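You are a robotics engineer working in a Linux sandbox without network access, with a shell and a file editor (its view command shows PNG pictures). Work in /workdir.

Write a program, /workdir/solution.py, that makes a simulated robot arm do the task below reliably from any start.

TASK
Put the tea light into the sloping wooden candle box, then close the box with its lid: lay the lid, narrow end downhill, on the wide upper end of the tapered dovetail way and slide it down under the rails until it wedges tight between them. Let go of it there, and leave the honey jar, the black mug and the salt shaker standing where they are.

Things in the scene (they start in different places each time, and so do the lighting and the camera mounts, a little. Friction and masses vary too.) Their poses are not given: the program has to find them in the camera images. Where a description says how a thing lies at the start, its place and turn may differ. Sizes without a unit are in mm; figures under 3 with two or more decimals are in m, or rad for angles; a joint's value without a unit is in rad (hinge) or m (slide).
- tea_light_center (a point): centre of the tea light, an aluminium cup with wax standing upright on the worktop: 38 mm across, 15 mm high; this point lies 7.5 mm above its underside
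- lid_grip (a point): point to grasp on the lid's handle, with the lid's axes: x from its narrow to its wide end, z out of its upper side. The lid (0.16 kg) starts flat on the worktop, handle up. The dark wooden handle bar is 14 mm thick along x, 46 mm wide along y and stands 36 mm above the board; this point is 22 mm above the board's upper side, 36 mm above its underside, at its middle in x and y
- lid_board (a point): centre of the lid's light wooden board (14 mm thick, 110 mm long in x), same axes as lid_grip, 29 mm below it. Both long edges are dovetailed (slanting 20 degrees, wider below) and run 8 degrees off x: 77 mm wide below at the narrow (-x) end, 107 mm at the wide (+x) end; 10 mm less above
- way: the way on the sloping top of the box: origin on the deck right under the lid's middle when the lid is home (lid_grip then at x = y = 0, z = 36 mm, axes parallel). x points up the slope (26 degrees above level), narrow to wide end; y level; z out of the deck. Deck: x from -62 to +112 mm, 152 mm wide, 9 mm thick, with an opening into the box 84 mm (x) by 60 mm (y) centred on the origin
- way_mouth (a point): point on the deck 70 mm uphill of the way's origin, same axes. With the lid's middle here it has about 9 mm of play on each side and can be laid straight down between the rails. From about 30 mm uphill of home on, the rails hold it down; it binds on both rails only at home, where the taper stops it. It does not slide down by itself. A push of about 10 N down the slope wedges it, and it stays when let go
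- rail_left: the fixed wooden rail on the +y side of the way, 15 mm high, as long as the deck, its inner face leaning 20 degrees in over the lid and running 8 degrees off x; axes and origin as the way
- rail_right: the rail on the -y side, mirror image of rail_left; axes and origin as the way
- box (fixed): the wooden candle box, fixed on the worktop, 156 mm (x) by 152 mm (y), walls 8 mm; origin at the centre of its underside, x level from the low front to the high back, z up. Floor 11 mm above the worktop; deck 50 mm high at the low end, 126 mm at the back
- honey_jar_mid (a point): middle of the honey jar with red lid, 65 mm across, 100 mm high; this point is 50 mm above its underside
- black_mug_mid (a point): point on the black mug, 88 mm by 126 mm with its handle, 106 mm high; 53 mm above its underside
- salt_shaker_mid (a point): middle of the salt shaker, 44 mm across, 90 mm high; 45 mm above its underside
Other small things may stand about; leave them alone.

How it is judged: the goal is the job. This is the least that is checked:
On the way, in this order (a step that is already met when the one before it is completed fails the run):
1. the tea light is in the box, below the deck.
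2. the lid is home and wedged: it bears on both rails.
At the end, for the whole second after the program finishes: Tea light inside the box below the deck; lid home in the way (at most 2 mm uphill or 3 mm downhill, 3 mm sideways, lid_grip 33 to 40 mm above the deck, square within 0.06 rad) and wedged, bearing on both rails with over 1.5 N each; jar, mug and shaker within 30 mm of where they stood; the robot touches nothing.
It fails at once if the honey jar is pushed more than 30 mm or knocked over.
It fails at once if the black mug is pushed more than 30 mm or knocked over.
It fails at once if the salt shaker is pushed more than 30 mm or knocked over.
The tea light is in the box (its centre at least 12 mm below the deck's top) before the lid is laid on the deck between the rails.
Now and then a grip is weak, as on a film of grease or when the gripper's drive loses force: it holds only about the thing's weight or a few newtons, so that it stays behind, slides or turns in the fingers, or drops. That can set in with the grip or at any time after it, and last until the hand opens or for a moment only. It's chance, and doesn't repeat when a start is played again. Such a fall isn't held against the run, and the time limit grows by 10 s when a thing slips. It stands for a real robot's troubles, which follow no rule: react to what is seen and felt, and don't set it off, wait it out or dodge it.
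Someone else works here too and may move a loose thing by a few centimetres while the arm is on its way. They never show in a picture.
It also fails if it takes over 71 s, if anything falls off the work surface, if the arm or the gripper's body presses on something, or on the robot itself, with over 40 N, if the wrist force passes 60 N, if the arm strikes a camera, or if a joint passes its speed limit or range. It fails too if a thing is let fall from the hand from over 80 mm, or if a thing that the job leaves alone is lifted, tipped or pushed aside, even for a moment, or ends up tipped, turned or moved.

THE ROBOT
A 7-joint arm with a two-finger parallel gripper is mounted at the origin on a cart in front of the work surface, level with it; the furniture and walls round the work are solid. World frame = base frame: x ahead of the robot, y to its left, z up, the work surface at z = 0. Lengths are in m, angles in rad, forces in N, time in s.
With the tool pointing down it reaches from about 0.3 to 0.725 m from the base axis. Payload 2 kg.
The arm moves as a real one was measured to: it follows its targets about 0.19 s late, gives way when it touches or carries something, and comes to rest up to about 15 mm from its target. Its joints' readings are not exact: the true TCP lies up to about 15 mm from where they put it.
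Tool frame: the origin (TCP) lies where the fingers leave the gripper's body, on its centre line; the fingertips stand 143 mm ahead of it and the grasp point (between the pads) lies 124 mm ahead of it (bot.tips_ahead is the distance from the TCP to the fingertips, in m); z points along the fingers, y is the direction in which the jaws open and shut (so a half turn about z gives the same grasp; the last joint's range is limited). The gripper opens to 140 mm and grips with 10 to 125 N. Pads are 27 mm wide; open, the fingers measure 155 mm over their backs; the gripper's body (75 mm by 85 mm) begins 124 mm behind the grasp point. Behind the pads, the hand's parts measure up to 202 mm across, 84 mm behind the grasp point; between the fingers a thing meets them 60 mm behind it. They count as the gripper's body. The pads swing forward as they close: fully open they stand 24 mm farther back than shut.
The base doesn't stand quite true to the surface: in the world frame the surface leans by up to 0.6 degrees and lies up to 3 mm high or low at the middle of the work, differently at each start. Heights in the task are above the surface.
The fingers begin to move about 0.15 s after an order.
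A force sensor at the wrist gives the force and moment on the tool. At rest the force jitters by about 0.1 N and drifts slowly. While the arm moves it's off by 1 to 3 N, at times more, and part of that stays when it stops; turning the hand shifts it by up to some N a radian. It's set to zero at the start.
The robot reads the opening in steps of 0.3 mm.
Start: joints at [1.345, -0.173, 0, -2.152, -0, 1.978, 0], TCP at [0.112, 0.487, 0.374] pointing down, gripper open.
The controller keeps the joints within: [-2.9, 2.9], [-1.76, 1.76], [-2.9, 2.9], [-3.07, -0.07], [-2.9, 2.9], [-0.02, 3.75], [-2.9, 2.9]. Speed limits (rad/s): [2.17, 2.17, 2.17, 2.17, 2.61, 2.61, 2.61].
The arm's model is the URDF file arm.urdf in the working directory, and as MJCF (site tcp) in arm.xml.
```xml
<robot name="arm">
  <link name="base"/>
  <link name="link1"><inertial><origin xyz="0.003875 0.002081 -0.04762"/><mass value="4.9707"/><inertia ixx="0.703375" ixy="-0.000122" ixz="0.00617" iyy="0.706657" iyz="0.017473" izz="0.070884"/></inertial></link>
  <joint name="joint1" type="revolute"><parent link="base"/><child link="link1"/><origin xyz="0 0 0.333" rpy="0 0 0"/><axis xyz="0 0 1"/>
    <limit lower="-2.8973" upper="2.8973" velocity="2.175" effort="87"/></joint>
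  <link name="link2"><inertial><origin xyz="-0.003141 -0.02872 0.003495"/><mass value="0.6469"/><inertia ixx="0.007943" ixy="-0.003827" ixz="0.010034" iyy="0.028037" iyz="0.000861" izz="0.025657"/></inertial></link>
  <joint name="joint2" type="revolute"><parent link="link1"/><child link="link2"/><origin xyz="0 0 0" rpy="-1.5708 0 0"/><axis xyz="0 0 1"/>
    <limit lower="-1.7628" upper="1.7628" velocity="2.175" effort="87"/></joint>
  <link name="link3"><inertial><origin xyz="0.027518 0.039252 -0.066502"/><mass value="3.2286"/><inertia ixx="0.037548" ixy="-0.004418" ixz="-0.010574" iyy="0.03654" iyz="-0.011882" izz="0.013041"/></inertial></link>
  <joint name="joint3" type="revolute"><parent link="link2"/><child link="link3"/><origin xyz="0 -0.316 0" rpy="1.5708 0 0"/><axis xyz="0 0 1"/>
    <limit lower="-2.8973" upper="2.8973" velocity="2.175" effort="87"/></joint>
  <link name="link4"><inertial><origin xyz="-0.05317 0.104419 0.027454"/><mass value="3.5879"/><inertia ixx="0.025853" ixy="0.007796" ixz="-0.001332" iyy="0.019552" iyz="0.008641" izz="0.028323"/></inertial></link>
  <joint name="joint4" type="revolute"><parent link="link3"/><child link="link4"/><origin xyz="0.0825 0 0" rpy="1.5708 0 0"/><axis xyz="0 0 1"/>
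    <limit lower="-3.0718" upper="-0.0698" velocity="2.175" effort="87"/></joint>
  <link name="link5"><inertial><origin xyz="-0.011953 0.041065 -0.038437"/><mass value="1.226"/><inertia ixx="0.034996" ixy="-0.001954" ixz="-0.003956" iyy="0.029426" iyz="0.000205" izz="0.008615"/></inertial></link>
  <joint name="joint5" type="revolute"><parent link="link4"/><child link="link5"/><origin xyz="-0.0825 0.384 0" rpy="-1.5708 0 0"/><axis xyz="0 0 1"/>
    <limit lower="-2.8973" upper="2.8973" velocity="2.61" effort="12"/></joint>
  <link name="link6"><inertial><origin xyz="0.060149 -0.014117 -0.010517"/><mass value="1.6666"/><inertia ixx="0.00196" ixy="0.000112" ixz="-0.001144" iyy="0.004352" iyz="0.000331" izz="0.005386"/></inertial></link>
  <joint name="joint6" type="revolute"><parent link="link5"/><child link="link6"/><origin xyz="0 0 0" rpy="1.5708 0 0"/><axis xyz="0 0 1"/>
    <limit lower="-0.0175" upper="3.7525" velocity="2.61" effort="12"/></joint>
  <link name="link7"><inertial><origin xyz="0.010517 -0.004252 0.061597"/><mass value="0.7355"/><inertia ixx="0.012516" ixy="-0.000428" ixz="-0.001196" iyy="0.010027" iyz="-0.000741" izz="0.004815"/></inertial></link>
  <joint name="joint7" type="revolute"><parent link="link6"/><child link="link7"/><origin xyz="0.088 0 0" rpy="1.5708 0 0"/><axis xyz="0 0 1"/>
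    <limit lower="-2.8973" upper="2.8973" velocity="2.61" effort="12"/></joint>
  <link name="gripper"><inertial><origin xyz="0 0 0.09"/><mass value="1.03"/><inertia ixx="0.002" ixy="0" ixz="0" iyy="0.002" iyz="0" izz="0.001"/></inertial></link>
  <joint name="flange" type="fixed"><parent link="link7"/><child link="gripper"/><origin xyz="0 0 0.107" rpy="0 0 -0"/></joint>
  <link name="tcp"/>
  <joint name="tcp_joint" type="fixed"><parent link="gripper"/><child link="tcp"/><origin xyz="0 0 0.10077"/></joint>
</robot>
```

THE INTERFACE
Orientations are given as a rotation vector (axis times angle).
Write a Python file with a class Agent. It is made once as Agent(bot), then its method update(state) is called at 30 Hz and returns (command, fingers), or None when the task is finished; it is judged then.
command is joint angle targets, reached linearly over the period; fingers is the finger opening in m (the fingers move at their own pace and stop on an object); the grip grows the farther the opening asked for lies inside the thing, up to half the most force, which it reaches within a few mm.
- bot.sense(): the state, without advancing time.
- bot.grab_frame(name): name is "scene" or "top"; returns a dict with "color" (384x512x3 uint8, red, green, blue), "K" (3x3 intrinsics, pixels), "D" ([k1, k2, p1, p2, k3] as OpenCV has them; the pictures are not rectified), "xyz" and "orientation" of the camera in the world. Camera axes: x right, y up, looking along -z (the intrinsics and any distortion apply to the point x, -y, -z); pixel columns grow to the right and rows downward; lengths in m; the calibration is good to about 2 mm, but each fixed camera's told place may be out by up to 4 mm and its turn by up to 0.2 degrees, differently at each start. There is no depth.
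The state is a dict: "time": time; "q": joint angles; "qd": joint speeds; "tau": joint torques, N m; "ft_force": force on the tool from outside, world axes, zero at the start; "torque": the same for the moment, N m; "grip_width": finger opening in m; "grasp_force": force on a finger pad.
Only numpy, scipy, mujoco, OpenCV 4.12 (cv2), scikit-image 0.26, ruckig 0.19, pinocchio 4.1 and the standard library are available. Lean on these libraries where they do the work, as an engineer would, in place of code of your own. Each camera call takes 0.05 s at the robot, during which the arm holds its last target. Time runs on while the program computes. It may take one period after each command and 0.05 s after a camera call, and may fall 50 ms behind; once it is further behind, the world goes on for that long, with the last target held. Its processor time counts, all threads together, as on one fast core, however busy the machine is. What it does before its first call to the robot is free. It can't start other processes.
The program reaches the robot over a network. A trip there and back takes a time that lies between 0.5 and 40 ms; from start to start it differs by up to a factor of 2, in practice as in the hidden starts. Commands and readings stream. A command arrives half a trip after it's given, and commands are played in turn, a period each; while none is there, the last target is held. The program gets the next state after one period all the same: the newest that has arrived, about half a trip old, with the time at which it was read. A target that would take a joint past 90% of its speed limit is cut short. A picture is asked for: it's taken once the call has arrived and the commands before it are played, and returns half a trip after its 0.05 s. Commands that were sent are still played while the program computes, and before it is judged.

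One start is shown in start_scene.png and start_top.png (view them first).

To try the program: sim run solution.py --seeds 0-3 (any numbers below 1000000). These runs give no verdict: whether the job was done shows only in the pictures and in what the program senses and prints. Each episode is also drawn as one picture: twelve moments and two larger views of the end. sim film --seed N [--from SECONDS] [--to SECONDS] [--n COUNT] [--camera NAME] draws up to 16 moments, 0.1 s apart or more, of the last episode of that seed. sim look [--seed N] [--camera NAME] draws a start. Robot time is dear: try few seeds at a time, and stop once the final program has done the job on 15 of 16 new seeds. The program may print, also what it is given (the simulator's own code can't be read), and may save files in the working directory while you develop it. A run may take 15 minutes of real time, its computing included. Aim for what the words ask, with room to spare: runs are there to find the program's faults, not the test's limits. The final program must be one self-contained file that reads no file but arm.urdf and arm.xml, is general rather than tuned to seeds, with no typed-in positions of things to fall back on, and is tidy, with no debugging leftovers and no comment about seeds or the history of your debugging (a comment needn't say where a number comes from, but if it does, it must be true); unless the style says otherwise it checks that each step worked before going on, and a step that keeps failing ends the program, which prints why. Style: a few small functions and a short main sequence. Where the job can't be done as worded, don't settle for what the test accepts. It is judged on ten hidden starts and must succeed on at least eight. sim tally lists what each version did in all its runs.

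View /workdir/start_scene.png

View /workdir/start_top.png

```bash
cd /workdir; ls -la; cat arm.xml; sim --help; nproc
```

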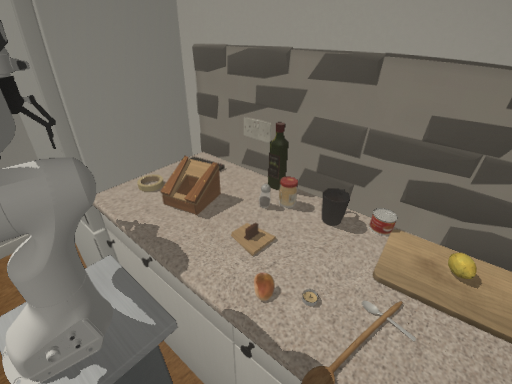

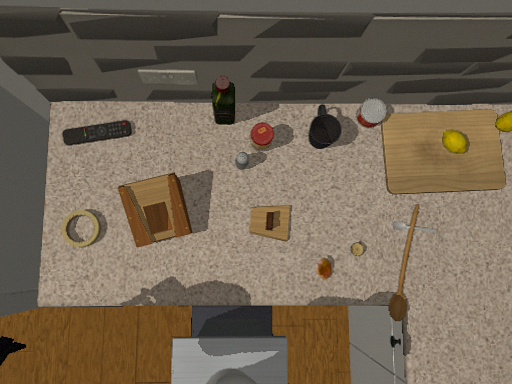

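```text
total 584
drwxr-xr-x  3 agent agent   4096 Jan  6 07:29 .
drwxr-xr-x 23 root  root    4096 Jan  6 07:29 ..
-rw-r--r--  1 agent agent   3564 Jan  1  1970 arm.urdf
-rw-r--r--  1 agent agent   2535 Jan  1  1970 arm.xml
drwxr-xr-x  2 agent agent   4096 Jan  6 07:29 pics
-rw-r--r--  1 agent agent 243541 Jan  1  1970 start_scene.png
-rw-r--r--  1 agent agent 328624 Jan  1  1970 start_top.png
<mujoco model="arm">
  <compiler angle="radian" eulerseq="XYZ"/>
  <worldbody>
    <body name="link1" pos="0 0 0.333" euler="0 0 0">
      <joint name="joint1" axis="0 0 1" range="-2.8973 2.8973" armature="0.186"/>
      <inertial pos="0.003875 0.002081 -0.04762" mass="4.9707" fullinertia="0.703375 0.706657 0.070884 -0.000122 0.00617 0.017473"/>
      <body name="link2" pos="0 0 0" euler="-1.5708 0 0">
        <joint name="joint2" axis="0 0 1" range="-1.7628 1.7628" armature="0.12"/>
        <inertial pos="-0.003141 -0.02872 0.003495" mass="0.6469" fullinertia="0.007943 0.028037 0.025657 -0.003827 0.010034 0.000861"/>
        <body name="link3" pos="0 -0.316 0" euler="1.5708 0 0">
          <joint name="joint3" axis="0 0 1" range="-2.8973 2.8973" armature="0.113"/>
          <inertial pos="0.027518 0.039252 -0.066502" mass="3.2286" fullinertia="0.037548 0.03654 0.013041 -0.004418 -0.010574 -0.011882"/>
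          <body name="link4" pos="0.0825 0 0" euler="1.5708 0 0">
            <joint name="joint4" axis="0 0 1" range="-3.0718 -0.0698" armature="0.0824"/>
            <inertial pos="-0.05317 0.104419 0.027454" mass="3.5879" fullinertia="0.025853 0.019552 0.028323 0.007796 -0.001332 0.008641"/>
            <body name="link5" pos="-0.0825 0.384 0" euler="-1.5708 0 0">
              <joint name="joint5" axis="0 0 1" range="-2.8973 2.8973" armature="0.0737"/>
              <inertial pos="-0.011953 0.041065 -0.038437" mass="1.226" fullinertia="0.034996 0.029426 0.008615 -0.001954 -0.003956 0.000205"/>
              <body name="link6" pos="0 0 0" euler="1.5708 0 0">
                <joint name="joint6" axis="0 0 1" range="-0.0175 3.7525" armature="0.0347"/>
                <inertial pos="0.060149 -0.014117 -0.010517" mass="1.6666" fullinertia="0.00196 0.004352 0.005386 0.000112 -0.001144 0.000331"/>
                <body name="link7" pos="0.088 0 0" euler="1.5708 0 0">
                  <joint name="joint7" axis="0 0 1" range="-2.8973 2.8973" armature="0.0344"/>
                  <inertial pos="0.010517 -0.004252 0.061597" mass="0.7355" fullinertia="0.012516 0.010027 0.004815 -0.000428 -0.001196 -0.000741"/>
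                  <body name="gripper" pos="0 0 0.107" euler="0 0 -0">
                    <inertial pos="0 0 0.090" mass="1.03" diaginertia="0.002 0.002 0.001"/>
                    <site name="tcp" pos="0 0 0.10077"/>
                  </body>
                </body>
              </body>
            </body>
          </body>
        </body>
      </body>
    </body>
  </worldbody>
</mujoco>usage: sim [-h] {run,look,film,tally} ...

positional arguments:
  {run,look,film,tally}

options:
  -h, --help            show this help message and exit
4
```

```bash
cd /workdir; for c in run look film tally; do sim $c --help; done; ls pics; which python python3; python3 -V; python3 -c "import matplotlib; print(matplotlib.__version__)"; pip list 2>/dev/null
```

```bash
cd /workdir; python3 -c "
import cv2
a=cv2.imread('start_top.png');b=cv2.imread('start_scene.png')
cv2.imwrite('/tmp/a.png',cv2.resize(a[100:310,100:400],None,fx=5,fy=5,interpolation=cv2.INTER_CUBIC))
cv2.imwrite('/tmp/b.png',cv2.resize(b[130:330,130:370],None,fx=6,fy=6,interpolation=cv2.INTER_CUBIC))"
```

```text
usage: sim run [-h] [--seeds SEEDS] [--film] program

positional arguments:
  program

options:
  -h, --help     show this help message and exit
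  --seeds SEEDS
  --film
usage: sim look [-h] [--seed SEED] [--camera CAMERA]

options:
  -h, --help       show this help message and exit
  --seed SEED
  --camera CAMERA
usage: sim film [-h] [--seed SEED] [--from START] [--to STOP] [--n N]
                [--camera CAMERA]

options:
  -h, --help       show this help message and exit
  --seed SEED
  --from START
  --to STOP
  --n N
  --camera CAMERA
usage: sim tally [-h] [program]

positional arguments:
  program

options:
  -h, --help  show this help message and exit
/bin/python
/bin/python3
Python 3.13.15
Traceback (most recent call last):
  File "<string>", line 1, in <module>
    import matplotlib; print(matplotlib.__version__)
    ^^^^^^^^^^^^^^^^^
ModuleNotFoundError: No module named 'matplotlib'
```

View /tmp/a.png

View /tmp/b.png

```bash
cd /workdir; time sim look --seed 1; time sim look --seed 2 --camera top; ls -la pics
```

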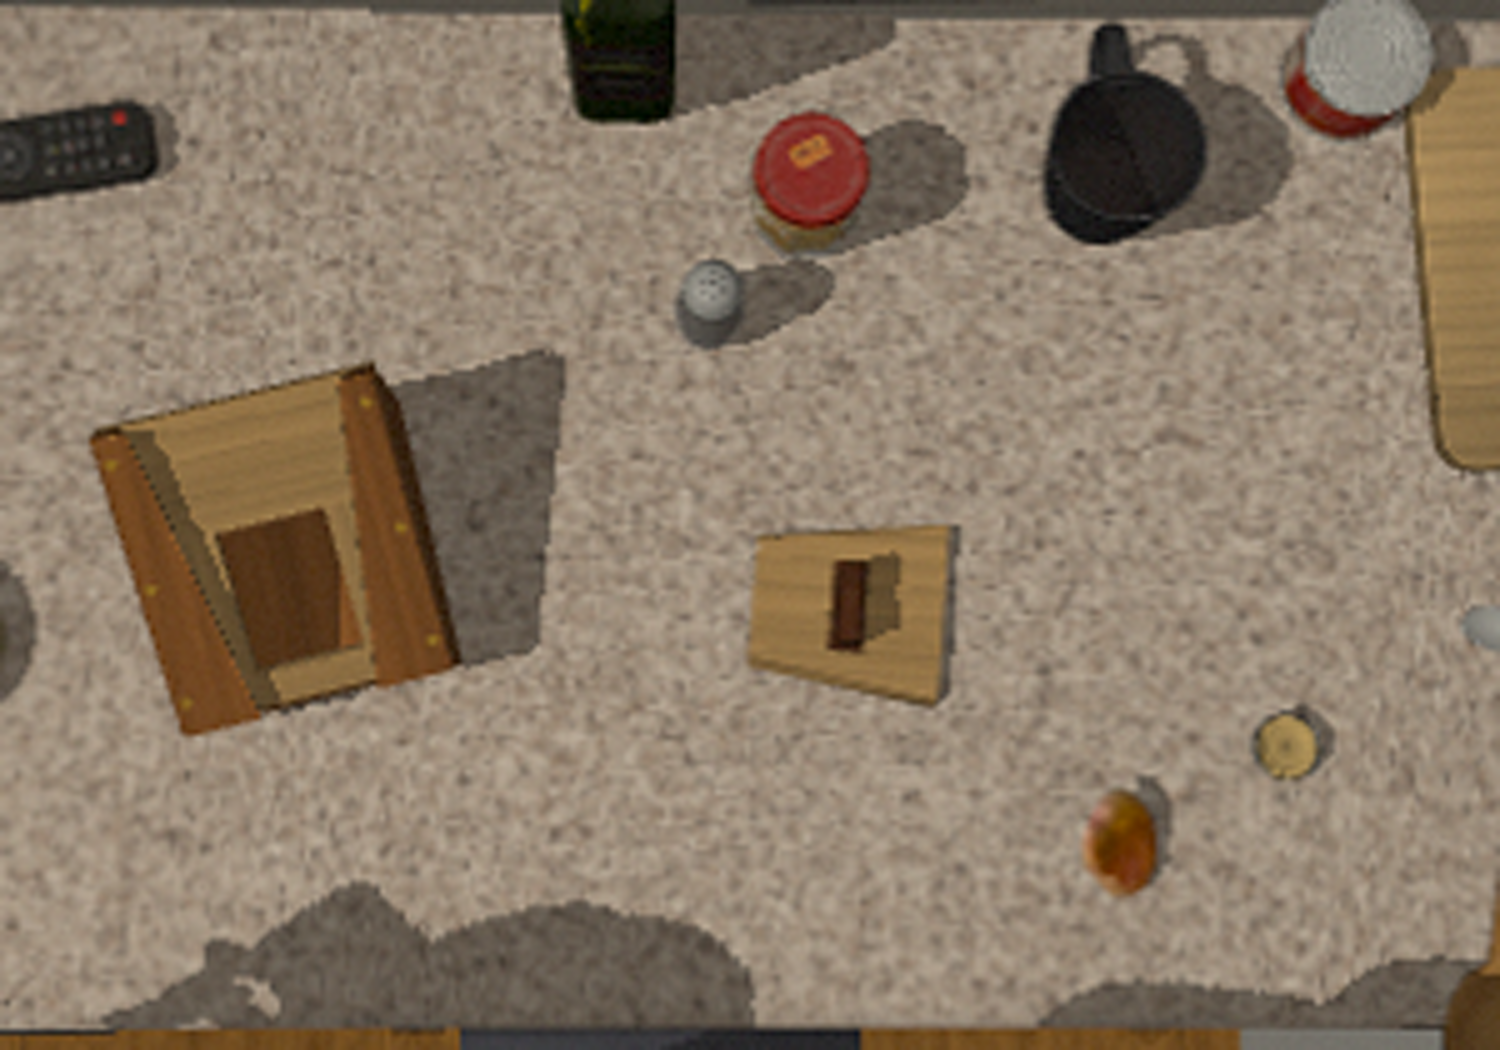

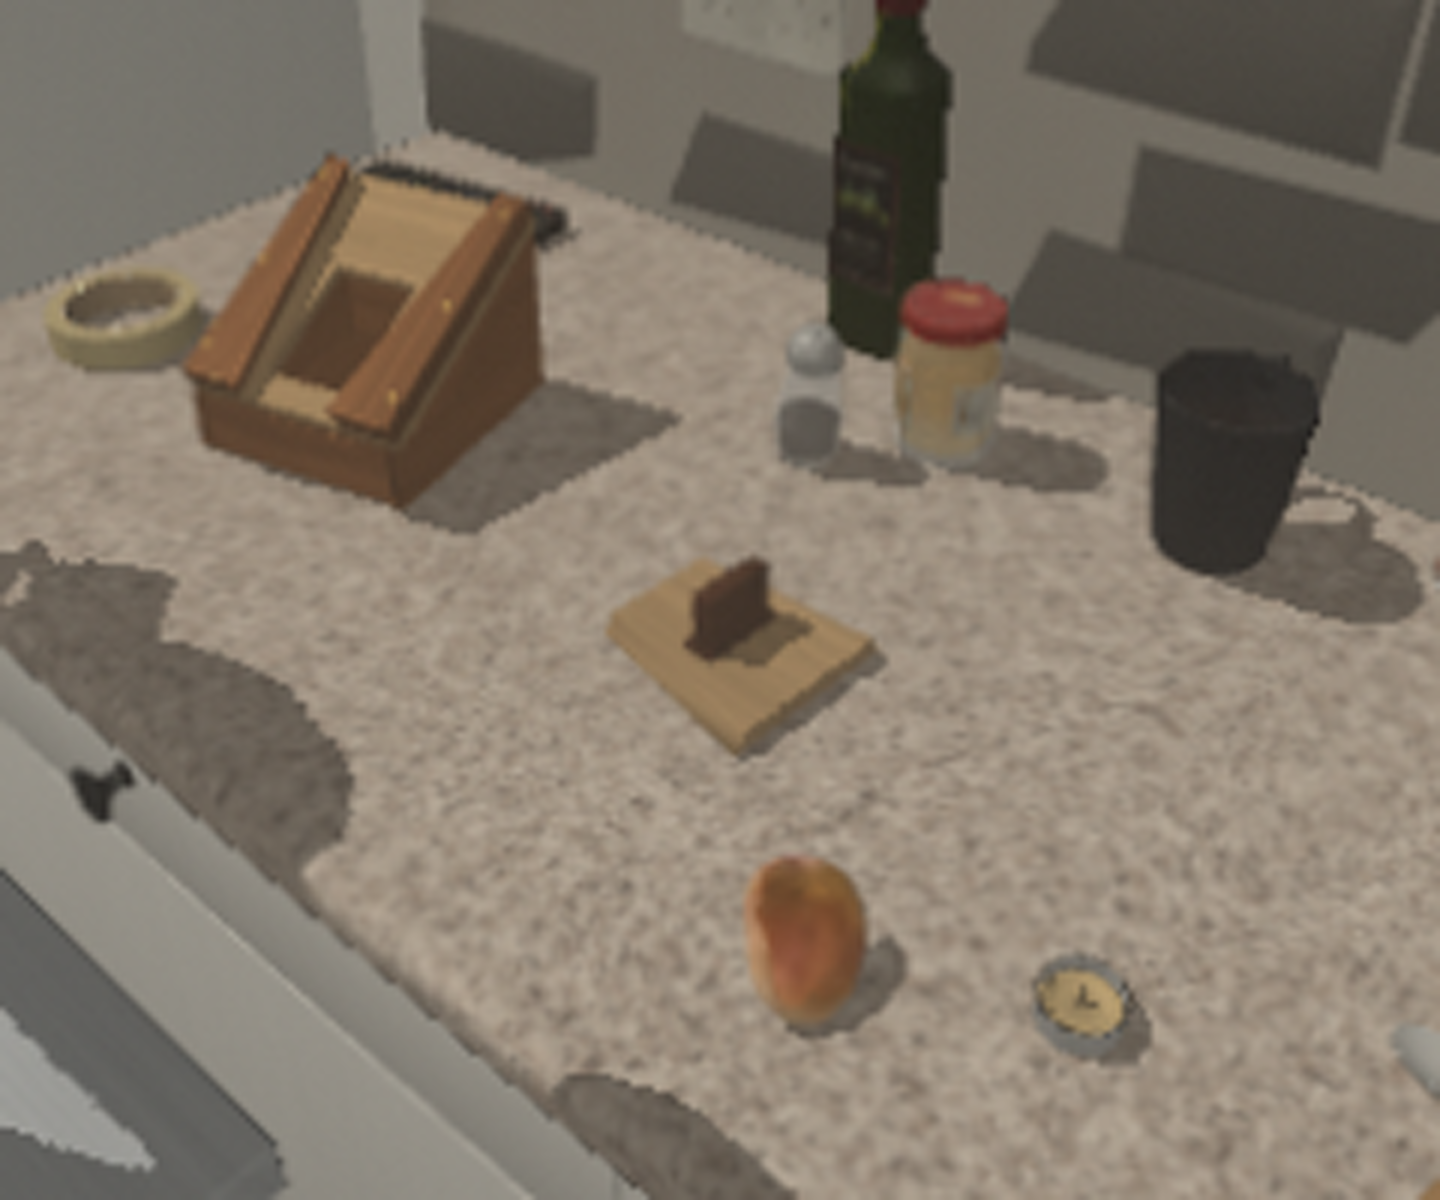

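```text
picture: /workdir/pics/look_1.png
picture: /workdir/pics/look_2.png
total 600
drwxr-xr-x 2 agent agent   4096 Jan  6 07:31 .
drwxr-xr-x 3 agent agent   4096 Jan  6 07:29 ..
-rw-r--r-- 1 agent agent 258871 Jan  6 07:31 look_1.png
-rw-r--r-- 1 agent agent 341720 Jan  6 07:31 look_2.png

real	0m5.892s
user	0m0.027s
sys	0m0.012s

real	0m2.812s
user	0m0.031s
sys	0m0.005s
```

```bash
cd /workdir; mkdir -p looks; for s in $(seq 0 23); do sim look --seed $s --camera top >/dev/null; cp pics/look_$s.png looks/top_$s.png; sim look --seed $s --camera scene >/dev/null; cp pics/look_$s.png looks/scene_$s.png; done; python3 -c "
import cv2,numpy as np
for c in ['top','scene']:
  ims=[cv2.imread(f'looks/{c}_{s}.png') for s in range(24)]
  print(ims[0].shape)
  for k in range(2):
    cv2.imwrite(f'/tmp/{c}{k}.png',np.vstack([np.hstack(ims[k*12+r*4:k*12+r*4+4]) for r in range(3)]))
"
```

```text
cp: cannot stat 'pics/look_0.png': No such file or directory
cp: cannot stat 'pics/look_0.png': No such file or directory
[ WARN:0@0.018] global loadsave.cpp:275 findDecoder imread_('looks/top_0.png'): can't open/read file: check file path/integrity
Traceback (most recent call last):
  File "<string>", line 5, in <module>
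    print(ims[0].shape)
          ^^^^^^^^^^^^
AttributeError: 'NoneType' object has no attribute 'shape'
```

```bash
cd /workdir; sim look --seed 0; ls pics | head -40; for s in 24; do sim look --seed $s --camera top >/dev/null; cp pics/look_$s.png looks/top_$s.png; sim look --seed $s --camera scene >/dev/null; cp pics/look_$s.png looks/scene_$s.png; done; python3 -c "
import cv2,numpy as np
for c in ['top','scene']:
  ims=[cv2.imread(f'looks/{c}_{s}.png') for s in range(1,25)]
  print(ims[0].shape)
  for k in range(2):
    cv2.imwrite(f'/tmp/{c}{k}.png',np.vstack([np.hstack(ims[k*12+r*4:k*12+r*4+4]) for r in range(3)]))
"
```

```text
picture: /workdir/pics/look_51.png
look_1.png
look_10.png
look_11.png
look_12.png
look_13.png
look_14.png
look_15.png
look_16.png
look_17.png
look_18.png
look_19.png
look_2.png
look_20.png
look_21.png
look_22.png
look_23.png
look_24.png
look_25.png
look_26.png
look_27.png
look_28.png
look_29.png
look_3.png
look_30.png
look_31.png
look_32.png
look_33.png
look_34.png
look_35.png
look_36.png
look_37.png
look_38.png
look_39.png
look_4.png
look_40.png
look_41.png
look_42.png
look_43.png
look_44.png
look_45.png
(384, 512, 3)
(384, 512, 3)
```

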